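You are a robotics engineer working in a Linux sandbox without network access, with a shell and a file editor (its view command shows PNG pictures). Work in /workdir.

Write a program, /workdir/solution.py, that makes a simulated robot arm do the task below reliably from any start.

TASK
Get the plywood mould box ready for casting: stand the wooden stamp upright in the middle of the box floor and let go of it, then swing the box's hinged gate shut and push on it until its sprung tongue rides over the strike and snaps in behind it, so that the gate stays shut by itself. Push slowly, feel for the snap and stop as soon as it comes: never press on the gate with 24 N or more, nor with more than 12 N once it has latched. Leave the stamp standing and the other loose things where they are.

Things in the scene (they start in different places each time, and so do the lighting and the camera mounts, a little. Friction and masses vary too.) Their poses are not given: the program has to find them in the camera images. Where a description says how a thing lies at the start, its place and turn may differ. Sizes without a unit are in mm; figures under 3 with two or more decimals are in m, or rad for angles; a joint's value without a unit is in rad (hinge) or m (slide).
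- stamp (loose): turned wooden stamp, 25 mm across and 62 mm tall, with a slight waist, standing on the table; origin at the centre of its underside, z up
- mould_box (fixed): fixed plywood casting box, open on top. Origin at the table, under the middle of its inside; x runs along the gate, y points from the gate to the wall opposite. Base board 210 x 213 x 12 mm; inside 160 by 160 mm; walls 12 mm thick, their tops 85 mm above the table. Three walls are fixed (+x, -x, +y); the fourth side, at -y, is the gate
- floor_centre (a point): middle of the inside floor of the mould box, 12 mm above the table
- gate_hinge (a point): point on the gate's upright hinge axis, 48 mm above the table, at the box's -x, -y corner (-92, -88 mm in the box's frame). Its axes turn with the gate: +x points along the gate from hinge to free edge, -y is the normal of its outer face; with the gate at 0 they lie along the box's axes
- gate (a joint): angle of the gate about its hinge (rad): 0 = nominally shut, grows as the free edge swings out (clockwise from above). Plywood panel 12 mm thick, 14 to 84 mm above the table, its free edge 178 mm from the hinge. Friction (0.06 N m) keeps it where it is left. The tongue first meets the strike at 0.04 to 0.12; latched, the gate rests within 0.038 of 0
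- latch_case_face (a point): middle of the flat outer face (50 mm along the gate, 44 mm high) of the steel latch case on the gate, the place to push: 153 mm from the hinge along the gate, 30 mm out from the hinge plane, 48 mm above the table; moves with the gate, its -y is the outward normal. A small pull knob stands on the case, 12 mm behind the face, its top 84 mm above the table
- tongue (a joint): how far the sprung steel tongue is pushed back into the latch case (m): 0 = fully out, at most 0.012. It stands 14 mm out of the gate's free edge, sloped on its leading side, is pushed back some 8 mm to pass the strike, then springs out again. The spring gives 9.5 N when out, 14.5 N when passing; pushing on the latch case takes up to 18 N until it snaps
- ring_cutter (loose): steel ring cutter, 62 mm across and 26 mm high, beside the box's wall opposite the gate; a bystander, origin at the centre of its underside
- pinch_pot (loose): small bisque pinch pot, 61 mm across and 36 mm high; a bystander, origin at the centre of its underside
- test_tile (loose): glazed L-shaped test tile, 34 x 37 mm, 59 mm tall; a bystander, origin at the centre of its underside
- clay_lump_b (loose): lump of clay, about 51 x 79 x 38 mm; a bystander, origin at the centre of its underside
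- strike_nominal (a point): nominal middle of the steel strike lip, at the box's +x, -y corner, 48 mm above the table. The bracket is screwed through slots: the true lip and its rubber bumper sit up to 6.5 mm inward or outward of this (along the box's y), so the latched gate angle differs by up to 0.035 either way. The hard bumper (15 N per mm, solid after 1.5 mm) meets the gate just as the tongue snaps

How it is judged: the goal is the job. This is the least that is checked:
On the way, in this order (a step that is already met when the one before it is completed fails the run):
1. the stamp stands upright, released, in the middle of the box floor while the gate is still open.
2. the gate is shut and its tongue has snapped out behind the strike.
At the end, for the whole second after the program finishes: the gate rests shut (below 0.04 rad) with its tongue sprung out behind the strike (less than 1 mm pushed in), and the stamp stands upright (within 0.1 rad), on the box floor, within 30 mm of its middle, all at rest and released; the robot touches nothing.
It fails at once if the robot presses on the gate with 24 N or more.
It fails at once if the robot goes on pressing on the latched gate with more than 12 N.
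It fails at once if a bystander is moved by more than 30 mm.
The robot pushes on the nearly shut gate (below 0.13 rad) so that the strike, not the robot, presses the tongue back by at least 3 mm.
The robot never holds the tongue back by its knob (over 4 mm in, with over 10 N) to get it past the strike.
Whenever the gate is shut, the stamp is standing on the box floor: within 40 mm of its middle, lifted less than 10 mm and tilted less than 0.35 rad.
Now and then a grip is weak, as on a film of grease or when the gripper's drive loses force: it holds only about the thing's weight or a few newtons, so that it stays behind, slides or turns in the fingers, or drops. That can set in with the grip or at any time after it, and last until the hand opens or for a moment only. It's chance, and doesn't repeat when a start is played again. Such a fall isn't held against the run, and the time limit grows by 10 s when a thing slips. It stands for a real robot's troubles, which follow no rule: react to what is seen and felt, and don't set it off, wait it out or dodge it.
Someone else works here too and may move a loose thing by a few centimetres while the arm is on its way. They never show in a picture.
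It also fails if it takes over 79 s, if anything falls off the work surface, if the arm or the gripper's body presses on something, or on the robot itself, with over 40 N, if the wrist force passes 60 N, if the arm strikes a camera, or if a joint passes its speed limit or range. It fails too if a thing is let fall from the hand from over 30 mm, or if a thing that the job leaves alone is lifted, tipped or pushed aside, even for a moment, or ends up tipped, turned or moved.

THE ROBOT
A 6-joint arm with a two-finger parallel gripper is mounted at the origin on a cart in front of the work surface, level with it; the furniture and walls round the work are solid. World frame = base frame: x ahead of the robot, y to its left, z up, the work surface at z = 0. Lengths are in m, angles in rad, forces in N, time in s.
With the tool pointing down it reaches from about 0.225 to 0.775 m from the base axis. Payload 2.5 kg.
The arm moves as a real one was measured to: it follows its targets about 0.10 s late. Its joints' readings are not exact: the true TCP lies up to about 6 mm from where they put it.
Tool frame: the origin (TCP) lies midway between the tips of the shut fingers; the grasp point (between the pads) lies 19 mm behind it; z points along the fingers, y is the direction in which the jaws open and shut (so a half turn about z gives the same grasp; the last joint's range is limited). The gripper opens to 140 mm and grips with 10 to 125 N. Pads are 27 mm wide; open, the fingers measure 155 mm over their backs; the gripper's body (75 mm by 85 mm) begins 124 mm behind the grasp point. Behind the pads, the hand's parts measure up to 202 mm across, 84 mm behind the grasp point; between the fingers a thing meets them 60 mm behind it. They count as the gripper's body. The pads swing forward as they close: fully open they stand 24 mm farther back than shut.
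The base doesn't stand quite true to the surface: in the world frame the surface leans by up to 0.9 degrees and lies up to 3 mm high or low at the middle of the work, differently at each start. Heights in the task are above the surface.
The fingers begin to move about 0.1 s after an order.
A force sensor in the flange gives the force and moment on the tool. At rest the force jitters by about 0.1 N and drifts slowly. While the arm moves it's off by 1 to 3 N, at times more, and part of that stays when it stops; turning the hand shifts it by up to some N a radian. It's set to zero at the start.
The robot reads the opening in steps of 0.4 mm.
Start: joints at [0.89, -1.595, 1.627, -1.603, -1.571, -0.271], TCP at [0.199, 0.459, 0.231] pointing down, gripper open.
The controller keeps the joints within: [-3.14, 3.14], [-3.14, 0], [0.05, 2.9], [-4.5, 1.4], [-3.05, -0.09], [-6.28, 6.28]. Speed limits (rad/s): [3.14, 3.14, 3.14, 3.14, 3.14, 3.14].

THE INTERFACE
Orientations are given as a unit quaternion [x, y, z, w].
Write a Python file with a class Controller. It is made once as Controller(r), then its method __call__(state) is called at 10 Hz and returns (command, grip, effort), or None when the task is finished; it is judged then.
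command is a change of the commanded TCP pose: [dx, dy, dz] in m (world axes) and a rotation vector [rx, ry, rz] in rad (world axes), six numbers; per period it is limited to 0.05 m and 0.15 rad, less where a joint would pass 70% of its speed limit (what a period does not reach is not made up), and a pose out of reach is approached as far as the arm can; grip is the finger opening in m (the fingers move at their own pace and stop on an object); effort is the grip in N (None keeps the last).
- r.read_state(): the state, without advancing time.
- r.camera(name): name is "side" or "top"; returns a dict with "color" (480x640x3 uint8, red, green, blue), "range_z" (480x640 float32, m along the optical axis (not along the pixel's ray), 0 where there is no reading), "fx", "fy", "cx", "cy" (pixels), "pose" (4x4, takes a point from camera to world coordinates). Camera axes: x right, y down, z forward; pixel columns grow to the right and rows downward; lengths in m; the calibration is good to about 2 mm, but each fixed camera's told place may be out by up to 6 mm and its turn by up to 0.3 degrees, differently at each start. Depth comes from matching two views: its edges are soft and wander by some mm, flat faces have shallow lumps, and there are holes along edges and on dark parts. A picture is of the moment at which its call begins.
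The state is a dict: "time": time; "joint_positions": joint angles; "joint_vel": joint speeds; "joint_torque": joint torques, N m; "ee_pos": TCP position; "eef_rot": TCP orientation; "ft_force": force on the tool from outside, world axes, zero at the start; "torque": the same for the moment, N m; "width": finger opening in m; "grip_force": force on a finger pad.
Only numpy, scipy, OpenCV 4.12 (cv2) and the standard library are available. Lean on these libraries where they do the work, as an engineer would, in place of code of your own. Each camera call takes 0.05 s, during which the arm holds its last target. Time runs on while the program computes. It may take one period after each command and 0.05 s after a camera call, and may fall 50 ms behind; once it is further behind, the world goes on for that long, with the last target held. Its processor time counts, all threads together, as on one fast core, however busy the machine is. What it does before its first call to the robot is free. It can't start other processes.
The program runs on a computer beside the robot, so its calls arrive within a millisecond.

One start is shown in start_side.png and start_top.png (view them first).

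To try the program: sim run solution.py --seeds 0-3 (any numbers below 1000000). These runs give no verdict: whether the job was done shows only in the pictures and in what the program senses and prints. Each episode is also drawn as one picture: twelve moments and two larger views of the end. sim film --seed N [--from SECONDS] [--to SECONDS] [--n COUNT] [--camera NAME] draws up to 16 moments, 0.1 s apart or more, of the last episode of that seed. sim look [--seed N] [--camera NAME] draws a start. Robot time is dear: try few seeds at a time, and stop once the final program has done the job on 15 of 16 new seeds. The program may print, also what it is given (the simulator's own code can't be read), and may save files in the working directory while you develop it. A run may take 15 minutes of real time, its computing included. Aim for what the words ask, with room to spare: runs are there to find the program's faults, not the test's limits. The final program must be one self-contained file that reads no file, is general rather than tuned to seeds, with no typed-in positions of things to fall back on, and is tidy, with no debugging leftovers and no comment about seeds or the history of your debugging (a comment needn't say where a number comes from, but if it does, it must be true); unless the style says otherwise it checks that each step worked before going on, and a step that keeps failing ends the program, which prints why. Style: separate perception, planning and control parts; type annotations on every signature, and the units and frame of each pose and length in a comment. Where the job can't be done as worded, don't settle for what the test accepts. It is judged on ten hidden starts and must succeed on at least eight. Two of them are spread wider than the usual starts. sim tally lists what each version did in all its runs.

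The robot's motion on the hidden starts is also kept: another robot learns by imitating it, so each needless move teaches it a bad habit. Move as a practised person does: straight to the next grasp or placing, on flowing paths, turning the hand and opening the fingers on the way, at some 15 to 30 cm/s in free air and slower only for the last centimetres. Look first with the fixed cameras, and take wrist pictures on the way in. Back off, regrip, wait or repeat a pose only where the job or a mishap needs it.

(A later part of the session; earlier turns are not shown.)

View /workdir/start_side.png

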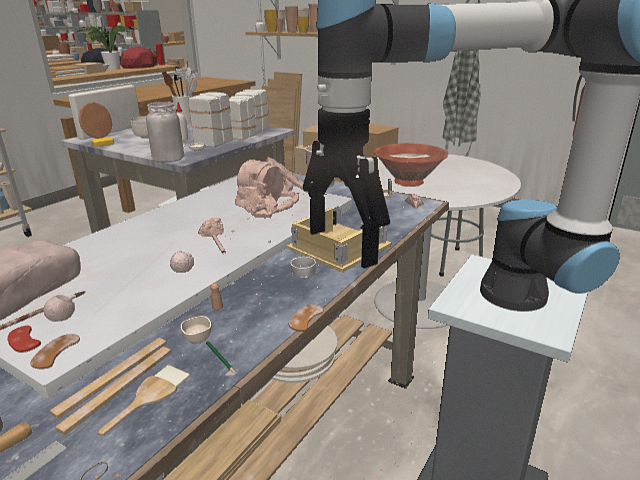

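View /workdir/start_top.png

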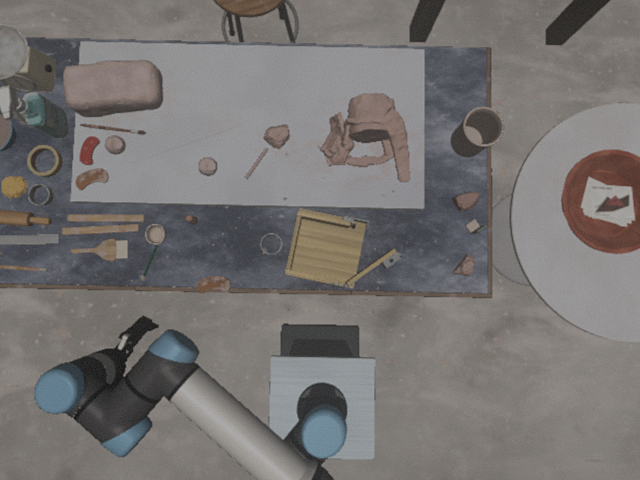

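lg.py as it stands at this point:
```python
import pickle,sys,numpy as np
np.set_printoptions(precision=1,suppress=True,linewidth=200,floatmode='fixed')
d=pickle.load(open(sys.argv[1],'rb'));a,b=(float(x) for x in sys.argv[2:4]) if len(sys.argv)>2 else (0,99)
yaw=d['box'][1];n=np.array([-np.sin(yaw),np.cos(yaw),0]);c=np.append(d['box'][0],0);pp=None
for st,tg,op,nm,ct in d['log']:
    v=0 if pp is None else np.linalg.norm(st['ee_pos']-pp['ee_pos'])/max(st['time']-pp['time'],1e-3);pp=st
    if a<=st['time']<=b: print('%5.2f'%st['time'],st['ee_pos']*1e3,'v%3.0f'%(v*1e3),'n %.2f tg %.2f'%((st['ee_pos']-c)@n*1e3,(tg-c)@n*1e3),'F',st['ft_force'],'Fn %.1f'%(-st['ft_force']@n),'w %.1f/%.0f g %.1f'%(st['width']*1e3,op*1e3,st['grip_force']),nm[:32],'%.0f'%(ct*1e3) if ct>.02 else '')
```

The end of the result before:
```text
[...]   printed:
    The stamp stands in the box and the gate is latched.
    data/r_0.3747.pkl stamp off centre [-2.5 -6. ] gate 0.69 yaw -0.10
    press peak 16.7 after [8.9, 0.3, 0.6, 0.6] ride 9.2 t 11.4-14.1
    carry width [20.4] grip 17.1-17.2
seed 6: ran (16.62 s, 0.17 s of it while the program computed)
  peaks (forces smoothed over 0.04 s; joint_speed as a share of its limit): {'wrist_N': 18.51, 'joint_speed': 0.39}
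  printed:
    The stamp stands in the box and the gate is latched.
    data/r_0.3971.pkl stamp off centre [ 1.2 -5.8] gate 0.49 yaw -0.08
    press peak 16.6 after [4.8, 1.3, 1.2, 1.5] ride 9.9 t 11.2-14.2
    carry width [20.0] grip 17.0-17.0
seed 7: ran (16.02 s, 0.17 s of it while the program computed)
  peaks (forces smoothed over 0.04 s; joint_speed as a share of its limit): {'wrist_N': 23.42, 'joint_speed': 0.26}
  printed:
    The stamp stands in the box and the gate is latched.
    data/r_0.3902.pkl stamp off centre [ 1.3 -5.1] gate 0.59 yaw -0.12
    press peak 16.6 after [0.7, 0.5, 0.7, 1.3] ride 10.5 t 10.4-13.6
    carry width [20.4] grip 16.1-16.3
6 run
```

```bash
cd /workdir; python3 lg.py data/r_0.3799.pkl 0 30 | cut -c1-150; python3 lg.py data/r_0.3747.pkl 10.5 30 | cut -c1-150;  python3 lg.py data/r_0.3816.pkl 1 4 | cut -c1-150
```

```text
 0.00 [199.2 458.6 231.2] v  0 n 435.09 tg 434.43 F [0.0 0.0 0.0] Fn 0.0 w 139.9/133 g 0.0 _move_stamp/_reach_for_stamp/ste 271
 0.42 [200.3 458.5 230.9] v  3 n 434.94 tg 432.44 F [-0.8  0.5 -0.2] Fn -0.5 w 139.9/127 g 0.0 _move_stamp/_reach_for_stamp/ste 
 0.52 [205.9 458.0 229.2] v 59 n 434.13 tg 429.12 F [-1.7 -0.8  0.1] Fn 0.7 w 133.4/120 g 0.0 _move_stamp/_reach_for_stamp/ste 
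 0.62 [219.0 456.5 225.2] v138 n 432.12 tg 425.14 F [-1.7 -0.1  1.0] Fn -0.0 w 126.6/114 g 0.0 _move_stamp/_reach_for_stamp/ste 
 0.72 [239.2 454.2 218.8] v213 n 428.90 tg 421.16 F [-1.4  1.0 -0.2] Fn -1.0 w 120.2/107 g 0.0 _move_stamp/_reach_for_stamp/ste 
 0.82 [263.0 451.4 211.3] v251 n 425.02 tg 417.18 F [-0.3  0.9 -1.1] Fn -0.9 w 113.8/101 g 0.0 _move_stamp/_reach_for_stamp/ste 
 0.92 [287.3 448.5 203.6] v257 n 421.02 tg 413.20 F [-0.7  1.1 -0.7] Fn -1.1 w 107.4/94 g 0.0 _move_stamp/_reach_for_stamp/ste 
 1.02 [311.8 445.6 195.9] v258 n 417.02 tg 409.22 F [-0.5  0.9 -0.5] Fn -0.9 w 100.5/88 g 0.0 _move_stamp/_reach_for_stamp/ste 
 1.12 [336.2 442.8 188.2] v258 n 413.04 tg 405.25 F [ 0.6  0.4 -1.3] Fn -0.4 w 94.1/81 g 0.0 _move_stamp/_reach_for_stamp/ste 
 1.22 [360.6 439.9 180.6] v258 n 409.05 tg 401.27 F [-0.9 -0.2 -0.7] Fn 0.1 w 87.7/75 g 0.0 _move_stamp/_reach_for_stamp/ste 
 1.32 [385.0 437.0 172.9] v258 n 405.06 tg 399.04 F [-0.8 -0.0  0.2] Fn -0.0 w 80.9/67 g 0.0 _move_stamp/_reach_for_stamp/ste 76
 1.47 [411.8 434.1 164.3] v188 n 401.01 tg 400.03 F [-1.5 -0.2  0.3] Fn 0.1 w 74.5/60 g 0.0 _move_stamp/_reach_for_stamp/ste 
 1.57 [433.0 433.9 157.4] v224 n 399.84 tg 403.46 F [-0.9 -1.3  0.4] Fn 1.2 w 67.3/60 g 0.0 _move_stamp/_reach_for_stamp/ste 
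 1.67 [453.9 436.0 148.4] v228 n 400.92 tg 406.75 F [-0.8 -0.3  0.2] Fn 0.3 w 60.1/60 g 0.0 _move_stamp/_reach_for_stamp/ste 
 1.77 [470.2 439.7 137.4] v201 n 403.87 tg 408.13 F [ 0.5 -0.5  1.1] Fn 0.6 w 60.1/60 g 0.0 _move_stamp/_reach_for_stamp/ste 
 1.87 [480.3 442.9 123.5] v175 n 406.63 tg 408.42 F [ 0.7 -0.3 -0.1] Fn 0.4 w 60.1/60 g 0.0 _move_stamp/_reach_for_stamp/fol 22
 2.02 [485.2 444.6 105.9] v123 n 408.15 tg 408.42 F [-0.2  0.7  1.8] Fn -0.7 w 60.1/60 g 0.0 _move_stamp/_reach_for_stamp/fol 
 2.12 [485.9 444.9  91.7] v142 n 408.41 tg 408.42 F [-0.7 -0.5  0.4] Fn 0.4 w 60.1/60 g 0.0 _move_stamp/_reach_for_stamp/fol 
 2.22 [485.9 444.9  78.3] v134 n 408.37 tg 408.42 F [-0.2  0.1 -0.0] Fn -0.1 w 60.1/60 g 0.0 _move_stamp/_reach_for_stamp/fol 
 2.32 [485.9 444.9  67.6] v107 n 408.39 tg 408.42 F [ 0.4 -0.4 -0.4] Fn 0.5 w 60.1/60 g 0.0 _move_stamp/_reach_for_stamp/fol 
 2.42 [486.0 444.9  58.3] v 93 n 408.43 tg 408.42 F [-0.2 -0.6  1.0] Fn 0.5 w 60.1/60 g 0.0 _move_stamp/_reach_for_stamp/fol 
 2.52 [486.0 444.9  49.1] v 92 n 408.42 tg 408.42 F [-0.6 -0.2  0.3] Fn 0.2 w 60.1/60 g 0.0 _move_stamp/_reach_for_stamp/fol 
 2.62 [485.9 444.9  40.3] v 88 n 408.40 tg 408.42 F [-0.4  0.1 -0.6] Fn -0.1 w 60.1/60 g 0.0 _move_stamp/_reach_for_stamp/fol 
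 2.72 [485.9 444.9  33.2] v 71 n 408.36 tg 408.42 F [ 0.1  0.1 -0.6] Fn -0.1 w 60.1/60 g 0.0 _move_stamp/_reach_for_stamp/fol 
 2.82 [485.9 444.9  28.9] v 42 n 408.35 tg 408.42 F [-0.0 -0.3 -0.2] Fn 0.3 w 60.1/0 g 0.0 _move_stamp/set_fingers/step 
 2.92 [485.9 444.9  27.4] v 16 n 408.36 tg 408.42 F [-0.1 -0.1 -0.3] Fn 0.1 w 60.1/0 g 0.0 _move_stamp/set_fingers/step 
 3.02 [485.9 444.9  27.2] v  2 n 408.39 tg 408.42 F [-0.1 -0.4 -0.1] Fn 0.4 w 37.8/0 g 0.0 _move_stamp/set_fingers/step 
 3.12 [486.0 444.9  27.3] v  1 n 408.44 tg 408.42 F [-0.2 -0.1  0.7] Fn 0.1 w 20.8/0 g 16.2 _move_stamp/set_fingers/step 
 3.22 [486.0 444.9  27.3] v  0 n 408.43 tg 408.42 F [-0.2 -0.5  0.9] Fn 0.5 w 20.8/0 g 16.2 _move_stamp/follow/step 
 3.32 [485.9 444.8  27.9] v  6 n 408.35 tg 408.28 F [ 0.1 -0.5 -0.6] Fn 0.5 w 20.8/0 g 16.1 _move_stamp/follow/step 
 3.42 [485.8 444.7  31.9] v 40 n 408.25 tg 406.38 F [-0.4 -0.0 -1.6] Fn -0.0 w 20.8/0 g 16.1 _move_stamp/follow/step 
 3.52 [485.7 444.2  41.3] v 94 n 407.71 tg 399.40 F [-0.4  0.4 -1.6] Fn -0.5 w 20.8/0 g 16.1 _move_stamp/follow/step 
 3.62 [485.8 441.3  55.0] v140 n 404.85 tg 384.87 F [-0.1  0.4 -1.5] Fn -0.4 w 20.8/0 g 16.1 _move_stamp/follow/step 
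 3.72 [485.6 433.2  68.9] v161 n 396.72 tg 363.67 F [ 0.2  0.8 -0.2] Fn -0.8 w 20.8/0 g 16.1 _move_stamp/follow/step 
 3.82 [485.1 418.0  79.9] v188 n 381.56 tg 339.11 F [1.3 1.5 0.1] Fn -1.4 w 20.8/0 g 16.1 _move_stamp/follow/step 
 3.92 [484.4 396.8  88.0] v227 n 360.39 tg 313.78 F [0.7 1.6 0.3] Fn -1.6 w 20.8/0 g 16.1 _move_stamp/follow/step 
 4.02 [483.5 372.4  94.7] v253 n 336.07 tg 288.46 F [ 0.8 -0.4 -0.5] Fn 0.4 w 20.8/0 g 16.1 _move_stamp/follow/step 
 4.12 [482.6 347.1 100.9] v261 n 310.84 tg 263.13 F [ 0.5 -0.0 -0.7] Fn 0.0 w 20.8/0 g 16.1 _move_stamp/follow/step 
 4.22 [481.6 321.7 107.0] v261 n 285.51 tg 237.81 F [ 1.7  0.2 -0.7] Fn -0.1 w 20.8/0 g 16.1 _move_stamp/follow/step 
 4.32 [480.7 296.3 113.1] v261 n 260.18 tg 212.48 F [ 0.5  0.2 -0.7] Fn -0.2 w 20.8/0 g 16.1 _move_stamp/follow/step 
 4.42 [479.8 270.9 119.2] v261 n 234.85 tg 187.14 F [ 0.1  1.1 -0.6] Fn -1.1 w 20.8/0 g 16.1 _move_stamp/follow/step 
 4.52 [478.8 245.5 125.3] v261 n 209.54 tg 161.73 F [-0.4  1.1 -1.2] Fn -1.1 w 20.8/0 g 16.1 _move_stamp/follow/step 
 4.62 [477.9 220.1 131.2] v261 n 184.18 tg 136.17 F [-0.1  0.5 -1.0] Fn -0.5 w 20.8/0 g 16.1 _move_stamp/follow/step 
 4.72 [476.9 194.6 136.4] v260 n 158.75 tg 110.42 F [ 0.1  1.2 -0.9] Fn -1.2 w 20.8/0 g 16.1 _move_stamp/follow/step 
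 4.82 [476.0 168.9 140.4] v260 n 133.18 tg 84.49 F [-0.5  1.1 -1.0] Fn -1.1 w 20.8/0 g 16.1 _move_stamp/follow/step 
 4.92 [475.0 143.1 142.9] v260 n 107.41 tg 59.08 F [-0.2  0.8 -1.3] Fn -0.8 w 20.8/0 g 16.1 _move_stamp/follow/step 
 5.02 [474.0 117.3 144.1] v259 n 81.66 tg 36.10 F [ 0.7  0.4 -1.1] Fn -0.3 w 20.8/0 g 16.1 _move_stamp/follow/step 
 5.12 [473.1  92.4 143.9] v249 n 56.81 tg 18.10 F [ 0.7 -0.5 -0.6] Fn 0.5 w 20.8/0 g 16.1 _move_stamp/follow/step 
 5.22 [472.3  70.3 141.1] v223 n 34.78 tg 6.82 F [-0.2 -1.2 -0.2] Fn 1.2 w 20.8/0 g 16.1 _move_stamp/follow/step 
 5.32 [471.7  53.2 134.4] v183 n 17.79 tg 1.63 F [ 0.5 -1.2  0.7] Fn 1.3 w 20.8/0 g 16.1 _move_stamp/follow/step 
 5.42 [471.3  42.5 122.6] v159 n 7.10 tg 0.14 F [-0.1 -0.2  0.6] Fn 0.2 w 20.8/0 g 16.1 _move_stamp/follow/step 
 5.52 [471.0  37.4 106.8] v166 n 1.97 tg 0.00 F [-0.3 -0.3 -0.4] Fn 0.2 w 20.8/0 g 16.1 _move_stamp/follow/step 
 5.62 [470.7  35.7  90.0] v169 n 0.31 tg 0.00 F [ 0.1 -0.2 -0.6] Fn 0.2 w 20.8/0 g 16.1 _move_stamp/follow/step 
 5.72 [470.5  35.4  75.8] v142 n 0.03 tg 0.00 F [-0.4  0.7  0.1] Fn -0.7 w 20.8/0 g 16.1 _move_stamp/follow/step 
 5.82 [470.5  35.4  65.8] v100 n 0.02 tg 0.00 F [ 0.3 -0.2 -0.7] Fn 0.2 w 20.8/0 g 16.1 _move_stamp/follow/step 
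 5.92 [470.5  35.4  58.9] v 69 n 0.01 tg 0.00 F [-1.0  0.3 -0.6] Fn -0.3 w 20.8/0 g 16.1 _move_stamp/follow/step 
 6.02 [470.6  35.4  53.3] v 56 n 0.01 tg 0.00 F [-0.3  0.1 -0.5] Fn -0.1 w 20.8/0 g 16.1 _move_stamp/follow/step 
 6.12 [470.6  35.4  48.4] v 49 n 0.00 tg 0.00 F [-0.1 -0.2 -0.1] Fn 0.2 w 20.8/0 g 16.1 _move_stamp/follow/step 
 6.22 [470.6  35.4  44.4] v 39 n -0.00 tg 0.00 F [-0.8 -0.2 -0.2] Fn 0.2 w 20.8/0 g 16.1 _move_stamp/follow/step 
 6.32 [470.5  35.4  41.8] v 27 n 0.01 tg 0.00 F [-0.2  0.1 -0.4] Fn -0.1 w 20.8/0 g 16.1 _move_stamp/follow/step 
 6.42 [470.6  35.4  40.1] v 16 n 0.00 tg 0.00 F [-0.0  0.1 -0.4] Fn -0.1 w 20.8/0 g 16.1 _move_stamp/follow/step 
 6.52 [470.6  35.4  38.9] v 13 n 0.01 tg 0.00 F [-0.5 -0.1 -0.0] Fn 0.1 w 20.8/0 g 16.1 _move_stamp/follow/step 
 6.62 [470.6  35.4  37.7] v 12 n -0.01 tg 0.00 F [0.1 0.3 0.4] Fn -0.3 w 20.8/0 g 16.1 _move_stamp/follow/step 
 6.72 [470.9  35.3  37.1] v  7 n -0.10 tg -0.10 F [-8.4  1.5 22.9] Fn -1.9 w 20.8/60 g 18.8 _move_stamp/jump/step 
 6.82 [471.0  35.3  37.0] v  1 n -0.06 tg -0.10 F [-9.1  1.6 21.1] Fn -2.0 w 20.8/60 g 18.8 _move_stamp/set_fingers/step 
 6.92 [470.9  35.3  37.0] v  1 n -0.07 tg -0.10 F [-0.2  0.0  0.1] Fn -0.0 w 43.1/60 g 0.0 _move_stamp/set_fingers/step 
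 7.02 [470.9  35.3  37.1] v  1 n -0.10 tg -0.09 F [-0.4  0.1  0.3] Fn -0.1 w 59.7/60 g 0.0 _move_stamp/follow/step 
 7.12 [470.8  35.3  37.7] v  7 n -0.07 tg -0.09 F [-0.0  0.0 -0.6] Fn -0.0 w 60.1/60 g 0.0 _move_stamp/follow/step 
 7.22 [470.7  35.3  41.5] v 38 n -0.06 tg -0.09 F [ 0.1 -0.2 -1.9] Fn 0.2 w 60.1/60 g 0.0 _move_stamp/follow/step 
 7.32 [470.7  35.3  50.5] v 91 n -0.05 tg -0.08 F [-0.5 -0.2 -1.6] Fn 0.2 w 60.1/60 g 0.0 _move_stamp/follow/step 
 7.42 [470.8  35.3  65.2] v146 n -0.08 tg -4.19 F [-0.2  0.1 -1.9] Fn -0.1 w 60.1/54 g 0.0 _go_to_gate/follow/step 
 7.52 [471.0  34.2  83.0] v179 n -1.19 tg -16.53 F [ 0.8  0.6 -1.7] Fn -0.5 w 60.1/48 g 0.0 _go_to_gate/follow/step 
 7.62 [470.9  28.5  98.9] v169 n -6.86 tg -37.10 F [-0.2  1.1 -0.4] Fn -1.1 w 54.1/42 g 0.0 _go_to_gate/follow/step 
 7.72 [470.2  15.2 109.1] v168 n -20.16 tg -61.78 F [-0.2  0.5  0.2] Fn -0.5 w 48.0/36 g 0.0 _go_to_gate/follow/step 
 7.82 [469.0  -5.3 113.0] v209 n -40.57 tg -86.47 F [-0.7 -0.1  0.9] Fn 0.1 w 42.0/30 g 0.0 _go_to_gate/follow/step 
 7.92 [467.5 -29.4 113.5] v241 n -64.57 tg -111.15 F [-0.9  0.6  0.5] Fn -0.6 w 35.9/24 g 0.0 _go_to_gate/follow/step 
 8.02 [466.1 -54.1 113.5] v248 n -89.20 tg -135.83 F [-1.0  0.1  0.6] Fn -0.1 w 29.9/18 g 0.0 _go_to_gate/follow/step 
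 8.12 [464.6 -78.9 113.4] v248 n -113.86 tg -160.52 F [ 0.1 -0.2  0.3] Fn 0.2 w 24.2/12 g 0.0 _go_to_gate/follow/step 
 8.22 [ 463.2 -103.6  113.4] v248 n -138.55 tg -185.20 F [-1.5  0.6 -0.7] Fn -0.7 w 18.1/6 g 0.0 _go_to_gate/follow/step 
 8.32 [ 461.7 -128.4  113.3] v248 n -163.21 tg -209.88 F [-0.5  0.2  0.2] Fn -0.2 w 12.1/0 g 0.0 _go_to_gate/follow/step 
 8.42 [ 460.3 -153.2  113.3] v248 n -187.89 tg -230.45 F [-0.9 -0.1 -0.7] Fn 0.0 w 6.0/0 g 0.0 _shut_gate/follow/step 34
 8.57 [ 458.7 -179.5  112.5] v176 n -214.11 tg -242.79 F [ 0.2  2.0 -0.3] Fn -2.0 w 0.0/0 g 0.0 _shut_gate/follow/step 
 8.67 [ 457.8 -196.4  108.5] v174 n -230.96 tg -246.91 F [-1.0  0.2  1.0] Fn -0.2 w 0.0/0 g 0.0 _shut_gate/follow/step 
 8.77 [ 457.2 -207.7   98.8] v149 n -242.23 tg -246.87 F [-1.2  0.1  0.5] Fn -0.1 w 0.0/0 g 0.0 _shut_gate/follow/step 
 8.87 [ 456.9 -212.0   84.0] v154 n -246.47 tg -246.47 F [-1.7 -0.6 -0.0] Fn 0.5 w 0.0/0 g 0.0 _shut_gate/follow/step 
 8.97 [ 457.0 -212.3   67.1] v169 n -246.83 tg -245.15 F [ 0.2 -0.1 -0.8] Fn 0.1 w 0.0/0 g 0.0 _shut_gate/follow/step 
 9.07 [ 457.8 -211.6   51.9] v152 n -246.17 tg -242.56 F [-0.5  0.8 -0.5] Fn -0.8 w 0.0/0 g 0.0 _shut_gate/follow/step 
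 9.17 [ 460.2 -209.9   40.8] v114 n -244.57 tg -238.87 F [-0.8  0.3 -0.1] Fn -0.3 w 0.0/0 g 0.0 _shut_gate/follow/step 
 9.27 [ 464.6 -207.0   34.9] v 79 n -241.89 tg -234.27 F [-1.8  0.0 -0.8] Fn -0.1 w 0.0/0 g 0.0 _shut_gate/follow/step 
 9.37 [ 470.5 -203.0   32.8] v 74 n -238.17 tg -228.20 F [-1.7 -0.1 -0.6] Fn 0.0 w 0.0/0 g 0.0 _shut_gate/follow/step 
 9.47 [ 477.2 -198.0   32.5] v 85 n -233.40 tg -220.06 F [-1.4 -0.6  0.0] Fn 0.6 w 0.0/0 g 0.0 _shut_gate/follow/step 
 9.57 [ 484.9 -191.3   32.6] v101 n -227.14 tg -222.98 F [-7.6 -7.8  0.0] Fn 7.5 w -0.0/0 g 3.1 _shut_gate/jump/step 
 9.67 [ 491.1 -185.9   32.8] v 83 n -222.00 tg -224.27 F [-0.2  0.9 -0.2] Fn -0.9 w -0.0/0 g 0.0 _shut_gate/follow/step 
 9.77 [ 491.9 -186.9   32.7] v 12 n -223.02 tg -227.83 F [-0.8  0.2  0.0] Fn -0.3 w -0.0/0 g 0.0 _shut_gate/follow/step 
 9.87 [ 491.6 -188.8   33.0] v 20 n -224.92 tg -233.11 F [-1.0  0.8 -0.5] Fn -0.9 w -0.0/0 g 0.0 _shut_gate/follow/step 
 9.97 [ 490.8 -192.5   35.2] v 44 n -228.58 tg -238.50 F [-0.8  0.2 -1.5] Fn -0.2 w -0.0/0 g 0.0 _shut_gate/follow/step 
10.07 [ 489.9 -197.6   41.7] v 82 n -233.60 tg -243.00 F [-0.6  1.3 -1.9] Fn -1.3 w -0.0/0 g 0.0 _shut_gate/follow/step 
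10.17 [ 489.0 -202.8   53.3] v128 n -238.79 tg -246.50 F [-0.9  0.7 -1.7] Fn -0.8 w -0.0/0 g 0.0 _shut_gate/follow/step 
10.27 [ 488.3 -207.4   68.1] v155 n -243.30 tg -248.60 F [-0.2 -0.5 -0.5] Fn 0.5 w -0.0/0 g 0.0 _shut_gate/follow/step 
10.37 [ 487.9 -210.8   81.3] v136 n -246.71 tg -249.30 F [-1.9  0.7 -0.7] Fn -0.8 w -0.0/0 g 0.0 _shut_gate/follow/step 
10.47 [ 487.5 -212.8   89.3] v 82 n -248.65 tg -249.30 F [-1.3  0.1 -0.3] Fn -0.2 w -0.0/0 g 0.0  
10.57 [ 502.0 -209.6   28.3] v 19 n -150.65 tg -147.78 F [-0.8 -1.6 -0.3] Fn 1.6 w 0.0/0 g 0.2 _shut_gate/follow/step 
10.68 [ 502.6 -208.1   28.3] v 16 n -149.15 tg -146.33 F [-0.9 -1.6  0.1] Fn 1.6 w 0.0/0 g 0.2 _shut_gate/follow/step 
10.78 [ 503.1 -206.7   28.3] v 15 n -147.71 tg -144.87 F [-0.8 -1.7  0.1] Fn 1.8 w 0.0/0 g 0.2 _shut_gate/follow/step 
10.88 [ 503.7 -205.3   28.3] v 15 n -146.25 tg -143.42 F [-0.9 -1.6  0.1] Fn 1.7 w 0.0/0 g 0.2 _shut_gate/follow/step 
10.97 [ 504.2 -203.9   28.4] v 15 n -144.80 tg -141.96 F [-0.6 -1.3  0.1] Fn 1.4 w 0.0/0 g 0.2 _shut_gate/follow/step 
11.07 [ 504.8 -202.5   28.4] v 15 n -143.33 tg -140.50 F [-0.4 -1.3  0.1] Fn 1.4 w 0.0/0 g 0.2 _shut_gate/follow/step 
11.18 [ 505.3 -201.1   28.4] v 15 n -141.88 tg -139.02 F [-0.7 -1.4 -0.3] Fn 1.5 w 0.0/0 g 0.2 _shut_gate/follow/step 
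11.28 [ 505.8 -199.7   28.4] v 15 n -140.42 tg -137.55 F [-0.4 -1.4 -0.2] Fn 1.4 w 0.0/0 g 0.2 _shut_gate/follow/step 
11.38 [ 506.1 -198.8   28.5] v  9 n -139.51 tg -137.06 F [-2.4 -7.5 -1.8] Fn 7.7 w -0.0/0 g 3.4 _shut_gate/_press/jump/step 
11.47 [ 506.3 -198.3   28.5] v  5 n -139.01 tg -136.58 F [ -3.9 -11.5  -2.3] Fn 11.9 w -0.0/0 g 5.6 _shut_gate/_press/jump/step 
11.57 [ 506.4 -198.0   28.5] v  3 n -138.74 tg -136.09 F [ -4.0 -13.4  -2.6] Fn 13.7 w -0.0/0 g 6.4 _shut_gate/_press/jump/step 
11.68 [ 506.6 -197.7   28.5] v  4 n -138.36 tg -135.60 F [ -4.3 -14.0  -2.3] Fn 14.4 w -0.0/0 g 6.7 _shut_gate/_press/jump/step 
11.78 [ 506.7 -197.2   28.5] v  4 n -137.92 tg -135.12 F [ -4.7 -14.0  -2.4] Fn 14.4 w -0.0/0 g 6.7 _shut_gate/_press/jump/step 
11.88 [ 506.9 -196.8   28.5] v  5 n -137.47 tg -134.63 F [ -4.7 -14.8  -2.2] Fn 15.2 w -0.0/0 g 7.0 _shut_gate/_press/jump/step 
11.97 [ 507.1 -196.3   28.5] v  5 n -137.00 tg -134.15 F [ -4.5 -14.2  -2.0] Fn 14.6 w -0.0/0 g 6.9 _shut_gate/_press/jump/step 
12.07 [ 507.2 -195.9   28.6] v  5 n -136.55 tg -133.66 F [ -4.8 -14.6  -2.3] Fn 15.1 w -0.0/0 g 7.1 _shut_gate/_press/jump/step 
12.18 [ 507.4 -195.5   28.6] v  5 n -136.09 tg -133.17 F [ -4.5 -14.9  -2.0] Fn 15.3 w -0.0/0 g 7.1 _shut_gate/_press/jump/step 
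12.28 [ 507.5 -195.0   28.6] v  5 n -135.64 tg -132.69 F [ -4.8 -15.4  -1.9] Fn 15.8 w -0.0/0 g 7.4 _shut_gate/_press/jump/step 
12.38 [ 507.7 -194.6   28.6] v  5 n -135.21 tg -132.20 F [ -5.0 -15.2  -1.9] Fn 15.6 w -0.0/0 g 7.3 _shut_gate/_press/jump/step 
12.47 [ 507.9 -194.2   28.6] v  5 n -134.75 tg -131.72 F [ -5.0 -15.4  -1.8] Fn 15.8 w -0.0/0 g 7.5 _shut_gate/_press/jump/step 
12.57 [ 508.0 -193.7   28.6] v  5 n -134.30 tg -131.47 F [ -5.7 -15.9  -1.8] Fn 16.4 w -0.0/0 g 7.7 _shut_gate/_press/jump/step 
12.68 [ 508.2 -193.3   28.6] v  4 n -133.89 tg -131.23 F [ -5.3 -16.0  -1.5] Fn 16.4 w -0.0/0 g 7.7 _shut_gate/_press/jump/step 
12.78 [ 508.3 -193.0   28.6] v  3 n -133.60 tg -130.99 F [ -5.4 -15.7  -1.1] Fn 16.2 w -0.0/0 g 7.4 _shut_gate/_press/jump/step 
12.88 [ 508.3 -192.8   28.6] v  3 n -133.35 tg -130.74 F [ -5.4 -15.3  -1.3] Fn 15.7 w -0.0/0 g 7.5 _shut_gate/_press/jump/step 
12.97 [ 508.4 -192.6   28.6] v  3 n -133.11 tg -130.50 F [ -5.3 -15.6  -1.2] Fn 16.1 w -0.0/0 g 7.5 _shut_gate/_press/jump/step 
13.07 [ 508.5 -192.4   28.6] v  2 n -132.89 tg -130.25 F [ -5.4 -15.6  -1.0] Fn 16.1 w -0.0/0 g 7.6 _shut_gate/_press/jump/step 
13.18 [ 508.6 -192.1   28.6] v  2 n -132.65 tg -130.01 F [ -5.6 -16.1  -1.4] Fn 16.6 w -0.0/0 g 7.7 _shut_gate/_press/jump/step 
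13.28 [ 508.7 -191.9   28.6] v  2 n -132.44 tg -129.77 F [ -5.4 -16.3  -1.3] Fn 16.7 w -0.0/0 g 7.8 _shut_gate/_press/jump/step 
13.38 [ 508.7 -191.7   28.6] v  2 n -132.21 tg -129.52 F [ -5.6 -16.2  -1.3] Fn 16.7 w -0.0/0 g 7.8 _shut_gate/_press/jump/step 
13.47 [ 508.8 -191.5   28.6] v  2 n -131.98 tg -129.28 F [ -5.6 -16.4  -1.0] Fn 16.9 w -0.0/0 g 7.9 _shut_gate/_press/jump/step 
13.57 [ 508.9 -191.3   28.6] v  2 n -131.77 tg -129.04 F [ -5.9 -16.6  -1.3] Fn 17.1 w -0.0/0 g 7.9 _shut_gate/_press/jump/step 
13.68 [ 509.0 -191.0   28.6] v  2 n -131.53 tg -128.79 F [ -5.8 -16.7  -1.1] Fn 17.2 w -0.0/0 g 8.0 _shut_gate/_press/jump/step 
13.78 [ 509.0 -190.8   28.6] v  2 n -131.31 tg -128.55 F [ -5.8 -16.7  -0.9] Fn 17.2 w -0.0/0 g 8.1 _shut_gate/_press/jump/step 
13.88 [ 509.1 -190.6   28.6] v  2 n -131.08 tg -128.30 F [ -5.9 -17.1  -1.1] Fn 17.6 w -0.0/0 g 8.1 _shut_gate/_press/jump/step 
13.97 [ 509.2 -190.4   28.6] v  2 n -130.85 tg -128.06 F [ -6.0 -16.9  -0.9] Fn 17.4 w -0.0/0 g 8.2 _shut_gate/_press/jump/step 
14.07 [ 509.3 -190.2   28.6] v  2 n -130.63 tg -127.81 F [ -6.0 -17.1  -0.6] Fn 17.7 w -0.0/0 g 8.2 _shut_gate/_press/jump/step 
14.18 [ 509.4 -189.9   28.6] v  3 n -130.33 tg -128.30 F [-5.0 -9.1  1.1] Fn 9.5 w -0.0/0 g 2.5 _shut_gate/follow/step 
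14.28 [ 509.9 -187.8   28.3] v 21 n -128.24 tg -129.76 F [-0.7 -1.1 -0.0] Fn 1.1 w -0.0/0 g 0.0 _shut_gate/follow/step 
14.38 [ 509.7 -188.2   28.3] v  4 n -128.66 tg -132.20 F [-0.8 -0.8 -0.2] Fn 0.9 w -0.0/0 g 0.0 _shut_gate/follow/step 
14.47 [ 509.2 -189.7   28.3] v 16 n -130.20 tg -135.13 F [-0.8 -0.8 -0.1] Fn 0.9 w -0.0/0 g 0.0 _shut_gate/follow/step 
14.57 [ 508.4 -192.1   28.3] v 25 n -132.61 tg -138.05 F [-0.6 -0.4  0.2] Fn 0.5 w -0.0/0 g 0.0 _shut_gate/follow/step 
14.68 [ 507.5 -194.8   28.3] v 29 n -135.46 tg -140.97 F [-0.8 -0.5  0.0] Fn 0.5 w -0.0/0 g 0.0 _shut_gate/follow/step 
14.78 [ 506.5 -197.7   28.4] v 30 n -138.38 tg -143.41 F [-0.9 -0.5  0.2] Fn 0.6 w -0.0/0 g 0.0 _shut_gate/follow/step 
14.88 [ 505.6 -200.4   28.4] v 29 n -141.18 tg -144.87 F [-0.7 -0.1  0.1] Fn 0.1 w -0.0/0 g 0.0 _shut_gate/follow/step 
14.97 [ 504.9 -202.6   28.4] v 23 n -143.44 tg -145.36 F [-0.7 -0.3  0.4] Fn 0.4 w -0.0/0 g 0.0 _shut_gate/follow/step 
15.07 [ 504.4 -203.9   28.4] v 14 n -144.79 tg -145.16 F [-0.9 -0.2  0.2] Fn 0.3 w -0.0/0 g 0.0 _shut_gate/follow/step 
15.18 [ 504.3 -204.4   28.4] v  5 n -145.26 tg -144.55 F [-0.8 -0.3  0.1] Fn 0.4 w -0.0/0 g 0.0 _shut_gate/follow/step 
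15.28 [ 504.4 -204.1   28.4] v  3 n -144.99 tg -143.55 F [-1.0 -0.5 -0.1] Fn 0.6 w -0.0/0 g 0.0 _shut_gate/follow/step 
15.38 [ 504.6 -203.5   28.4] v  6 n -144.38 tg -142.33 F [-0.8 -0.4 -0.4] Fn 0.5 w -0.0/0 g 0.0 _shut_gate/follow/step 
15.47 [ 504.9 -202.5   28.4] v 10 n -143.39 tg -141.12 F [-1.3 -0.5 -0.0] Fn 0.7 w -0.0/0 g 0.0 _shut_gate/follow/step 
15.57 [ 505.3 -201.4   28.4] v 12 n -142.20 tg -139.91 F [-0.9 -0.6 -0.2] Fn 0.7 w -0.0/0 g 0.0 _shut_gate/follow/step 
15.68 [ 505.7 -200.2   28.5] v 12 n -140.99 tg -138.70 F [-0.9 -1.3 -0.0] Fn 1.4 w -0.0/0 g 0.0 _shut_gate/follow/step 
15.78 [ 506.2 -199.1   28.5] v 12 n -139.79 tg -137.49 F [-0.7 -1.1 -0.2] Fn 1.2 w -0.0/0 g 0.0 _shut_gate/follow/step 
15.88 [ 506.6 -197.9   28.5] v 12 n -138.59 tg -136.28 F [-0.9 -0.9  0.0] Fn 1.0 w -0.0/0 g 0.0 _shut_gate/follow/step 
15.97 [ 507.0 -196.7   28.5] v 13 n -137.37 tg -135.07 F [-1.1 -1.3  0.2] Fn 1.4 w -0.0/0 g 0.0 _shut_gate/follow/step 
16.07 [ 507.4 -195.5   28.5] v 12 n -136.16 tg -134.06 F [-1.0 -1.2  0.0] Fn 1.3 w -0.0/0 g 0.0 _shut_gate/follow/step 
16.18 [ 507.8 -194.4   28.5] v 12 n -135.00 tg -133.46 F [-1.2 -1.4 -0.3] Fn 1.5 w -0.0/0 g 0.0 _shut_gate/follow/step 
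16.27 [ 508.1 -193.5   28.5] v 10 n -134.07 tg -133.26 F [-0.7 -1.3 -0.3] Fn 1.4 w -0.0/0 g 0.0 _shut_gate/follow/step 
16.38 [ 508.3 -192.9   28.5] v  6 n -133.49 tg -136.18 F [-1.0 -1.2 -0.2] Fn 1.2 w -0.0/0 g 0.0 _shut_gate/jump/step 
16.48 [ 508.1 -193.5   28.5] v  6 n -134.04 tg -137.46 F [-0.4 -1.0 -0.1] Fn 1.0 w -0.0/0 g 0.0 _shut_gate/follow/step 
16.57 [ 507.5 -195.5   28.5] v 21 n -136.12 tg -141.03 F [-0.3 -0.4 -0.5] Fn 0.4 w -0.0/0 g 0.0 _shut_gate/follow/step 
16.68 [ 506.7 -197.4   28.8] v 21 n -138.13 tg -146.29 F [-0.8 -0.1 -0.3] Fn 0.2 w -0.0/0 g 0.0 _shut_gate/follow/step 
16.77 [ 505.5 -201.0   30.9] v 43 n -141.79 tg -151.68 F [-1.4 -0.2 -0.5] Fn 0.4 w -0.0/0 g 0.0 _shut_gate/follow/step 
16.88 [ 503.8 -205.9   37.3] v 82 n -146.83 tg -156.19 F [-0.9 -0.5 -1.2] Fn 0.6 w -0.0/0 g 0.0 _shut_gate/follow/step 
16.98 [ 502.1 -210.9   48.9] v127 n -152.00 tg -159.70 F [-0.1 -0.5 -0.0] Fn 0.5 w -0.0/0 g 0.0 _shut_gate/follow/step 
17.07 [ 500.9 -215.3   63.7] v155 n -156.49 tg -161.80 F [-0.1 -0.7  0.0] Fn 0.7 w -0.0/0 g 0.0 _shut_gate/follow/step 
17.18 [ 499.9 -218.6   76.9] v136 n -159.87 tg -162.50 F [ 0.2 -1.1  0.1] Fn 1.1 w -0.0/0 g 0.0 _shut_gate/follow/step 
17.27 [ 499.3 -220.5   84.9] v 82 n -161.82 tg -162.50 F [-0.6 -0.9  0.9] Fn 0.9 w -0.0/0 g 0.0  
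 1.02 [313.1 436.5 199.7] v261 n 409.93 tg 410.38 F [-0.2 -0.1  0.8] Fn 0.1 w 103.6/92 g 0.0 _move_stamp/_reach_for_stamp/ste 
 1.12 [337.9 431.7 192.9] v261 n 410.32 tg 410.77 F [-0.4 -0.2  0.5] Fn 0.3 w 97.9/86 g 0.0 _move_stamp/_reach_for_stamp/ste 
 1.23 [362.6 426.8 186.0] v261 n 410.71 tg 411.16 F [-1.3 -1.0  0.5] Fn 1.2 w 91.9/80 g 0.0 _move_stamp/_reach_for_stamp/ste 
 1.32 [387.3 421.9 179.2] v261 n 411.09 tg 411.56 F [-0.8 -0.9 -0.7] Fn 1.1 w 85.8/74 g 0.0 _move_stamp/_reach_for_stamp/ste 
 1.43 [412.0 417.0 172.4] v261 n 411.47 tg 411.95 F [-0.3 -1.2 -1.1] Fn 1.2 w 79.8/68 g 0.0 _move_stamp/_reach_for_stamp/ste 
 1.57 [439.2 411.6 164.7] v192 n 411.79 tg 412.33 F [-2.3  0.9  0.9] Fn -0.4 w 73.7/62 g 0.0 _move_stamp/_reach_for_stamp/ste 
 1.68 [461.4 407.4 158.6] v234 n 412.31 tg 412.65 F [-0.4  0.0 -0.0] Fn 0.1 w 67.7/60 g 0.0 _move_stamp/_reach_for_stamp/ste 
 1.77 [484.3 402.8 150.9] v246 n 412.59 tg 412.88 F [-0.2 -0.6  0.2] Fn 0.6 w 61.6/60 g 0.0 _move_stamp/_reach_for_stamp/ste 
 1.88 [503.7 398.9 141.0] v221 n 412.81 tg 412.99 F [ 0.2 -1.0  1.3] Fn 0.9 w 60.1/60 g 0.0 _move_stamp/_reach_for_stamp/ste 
 1.98 [517.1 396.2 128.0] v189 n 412.95 tg 412.67 F [-0.2 -0.0 -0.1] Fn 0.1 w 60.1/60 g 0.0 _move_stamp/_reach_for_stamp/ste 70
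 2.12 [524.9 394.4 111.7] v121 n 412.83 tg 411.67 F [-0.5 -0.1  1.0] Fn 0.2 w 60.1/60 g 0.0 _move_stamp/_reach_for_stamp/ste 
 2.23 [528.1 393.2 104.2] v 82 n 412.28 tg 410.24 F [-0.7  0.2 -1.2] Fn -0.0 w 60.1/60 g 0.0 _move_stamp/_reach_for_stamp/ste 
 2.33 [532.1 391.2 105.9] v 47 n 411.24 tg 409.01 F [-0.6  0.0 -1.4] Fn 0.1 w 60.1/60 g 0.0 _move_stamp/_reach_for_stamp/ste 
 2.42 [537.3 389.1 113.9] v 97 n 410.16 tg 408.42 F [-0.6  0.4  0.3] Fn -0.3 w 60.1/60 g 0.0 _move_stamp/_reach_for_stamp/ste 
 2.52 [541.5 387.3 117.0] v 56 n 409.31 tg 408.26 F [-0.3 -0.3  1.4] Fn 0.3 w 60.1/60 g 0.0 _move_stamp/_reach_for_stamp/fol 
 2.67 [543.7 386.1 108.6] v 59 n 408.61 tg 408.25 F [-0.7 -0.2  1.6] Fn 0.3 w 60.1/60 g 0.0 _move_stamp/_reach_for_stamp/fol 
 2.77 [544.0 385.8  95.4] v132 n 408.41 tg 408.25 F [ 0.1  0.5 -0.2] Fn -0.5 w 60.1/60 g 0.0 _move_stamp/_reach_for_stamp/fol 
 2.88 [543.8 385.7  81.8] v136 n 408.24 tg 408.25 F [-0.5 -0.1 -0.4] Fn 0.2 w 60.1/60 g 0.0 _move_stamp/_reach_for_stamp/fol 
 2.98 [543.8 385.7  70.8] v110 n 408.22 tg 408.25 F [ 0.1 -0.7  0.3] Fn 0.7 w 60.1/60 g 0.0 _move_stamp/_reach_for_stamp/fol 
 3.08 [543.9 385.7  61.4] v 94 n 408.26 tg 408.25 F [-0.1 -0.5  0.3] Fn 0.5 w 60.1/60 g 0.0 _move_stamp/_reach_for_stamp/fol 
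 3.17 [543.9 385.7  52.3] v 92 n 408.28 tg 408.25 F [ 0.1 -0.8  0.6] Fn 0.8 w 60.1/60 g 0.0 _move_stamp/_reach_for_stamp/fol 
 3.27 [543.9 385.7  43.5] v 88 n 408.24 tg 408.25 F [-0.1 -0.4 -0.3] Fn 0.5 w 60.1/60 g 0.0 _move_stamp/_reach_for_stamp/fol 
 3.38 [543.8 385.7  36.3] v 72 n 408.19 tg 408.25 F [-0.2 -0.6  0.6] Fn 0.6 w 60.1/60 g 0.0 _move_stamp/_reach_for_stamp/fol 
 3.48 [543.8 385.6  32.1] v 42 n 408.17 tg 408.25 F [-0.4 -0.4  0.2] Fn 0.5 w 60.1/0 g 0.0 _move_stamp/set_fingers/step 
 3.58 [543.8 385.7  30.5] v 16 n 408.19 tg 408.25 F [ 0.1 -0.4  0.6] Fn 0.3 w 60.1/0 g 0.0 _move_stamp/set_fingers/step 
 3.67 [543.8 385.7  30.4] v  2 n 408.24 tg 408.25 F [-0.1 -0.6  0.7] Fn 0.6 w 37.8/0 g 0.0 _move_stamp/set_fingers/step 
 3.77 [543.9 385.8  30.5] v  2 n 408.34 tg 408.25 F [-0.6 -0.2  1.9] Fn 0.4 w 20.4/0 g 16.2 _move_stamp/set_fingers/step 
 3.88 [543.9 385.8  30.5] v  0 n 408.34 tg 408.25 F [-0.7 -0.3  2.1] Fn 0.4 w 20.4/0 g 16.2 _move_stamp/follow/step 
 3.98 [543.8 385.7  31.1] v  6 n 408.21 tg 408.12 F [-0.0 -0.3 -0.0] Fn 0.3 w 20.4/0 g 16.0 _move_stamp/follow/step
```

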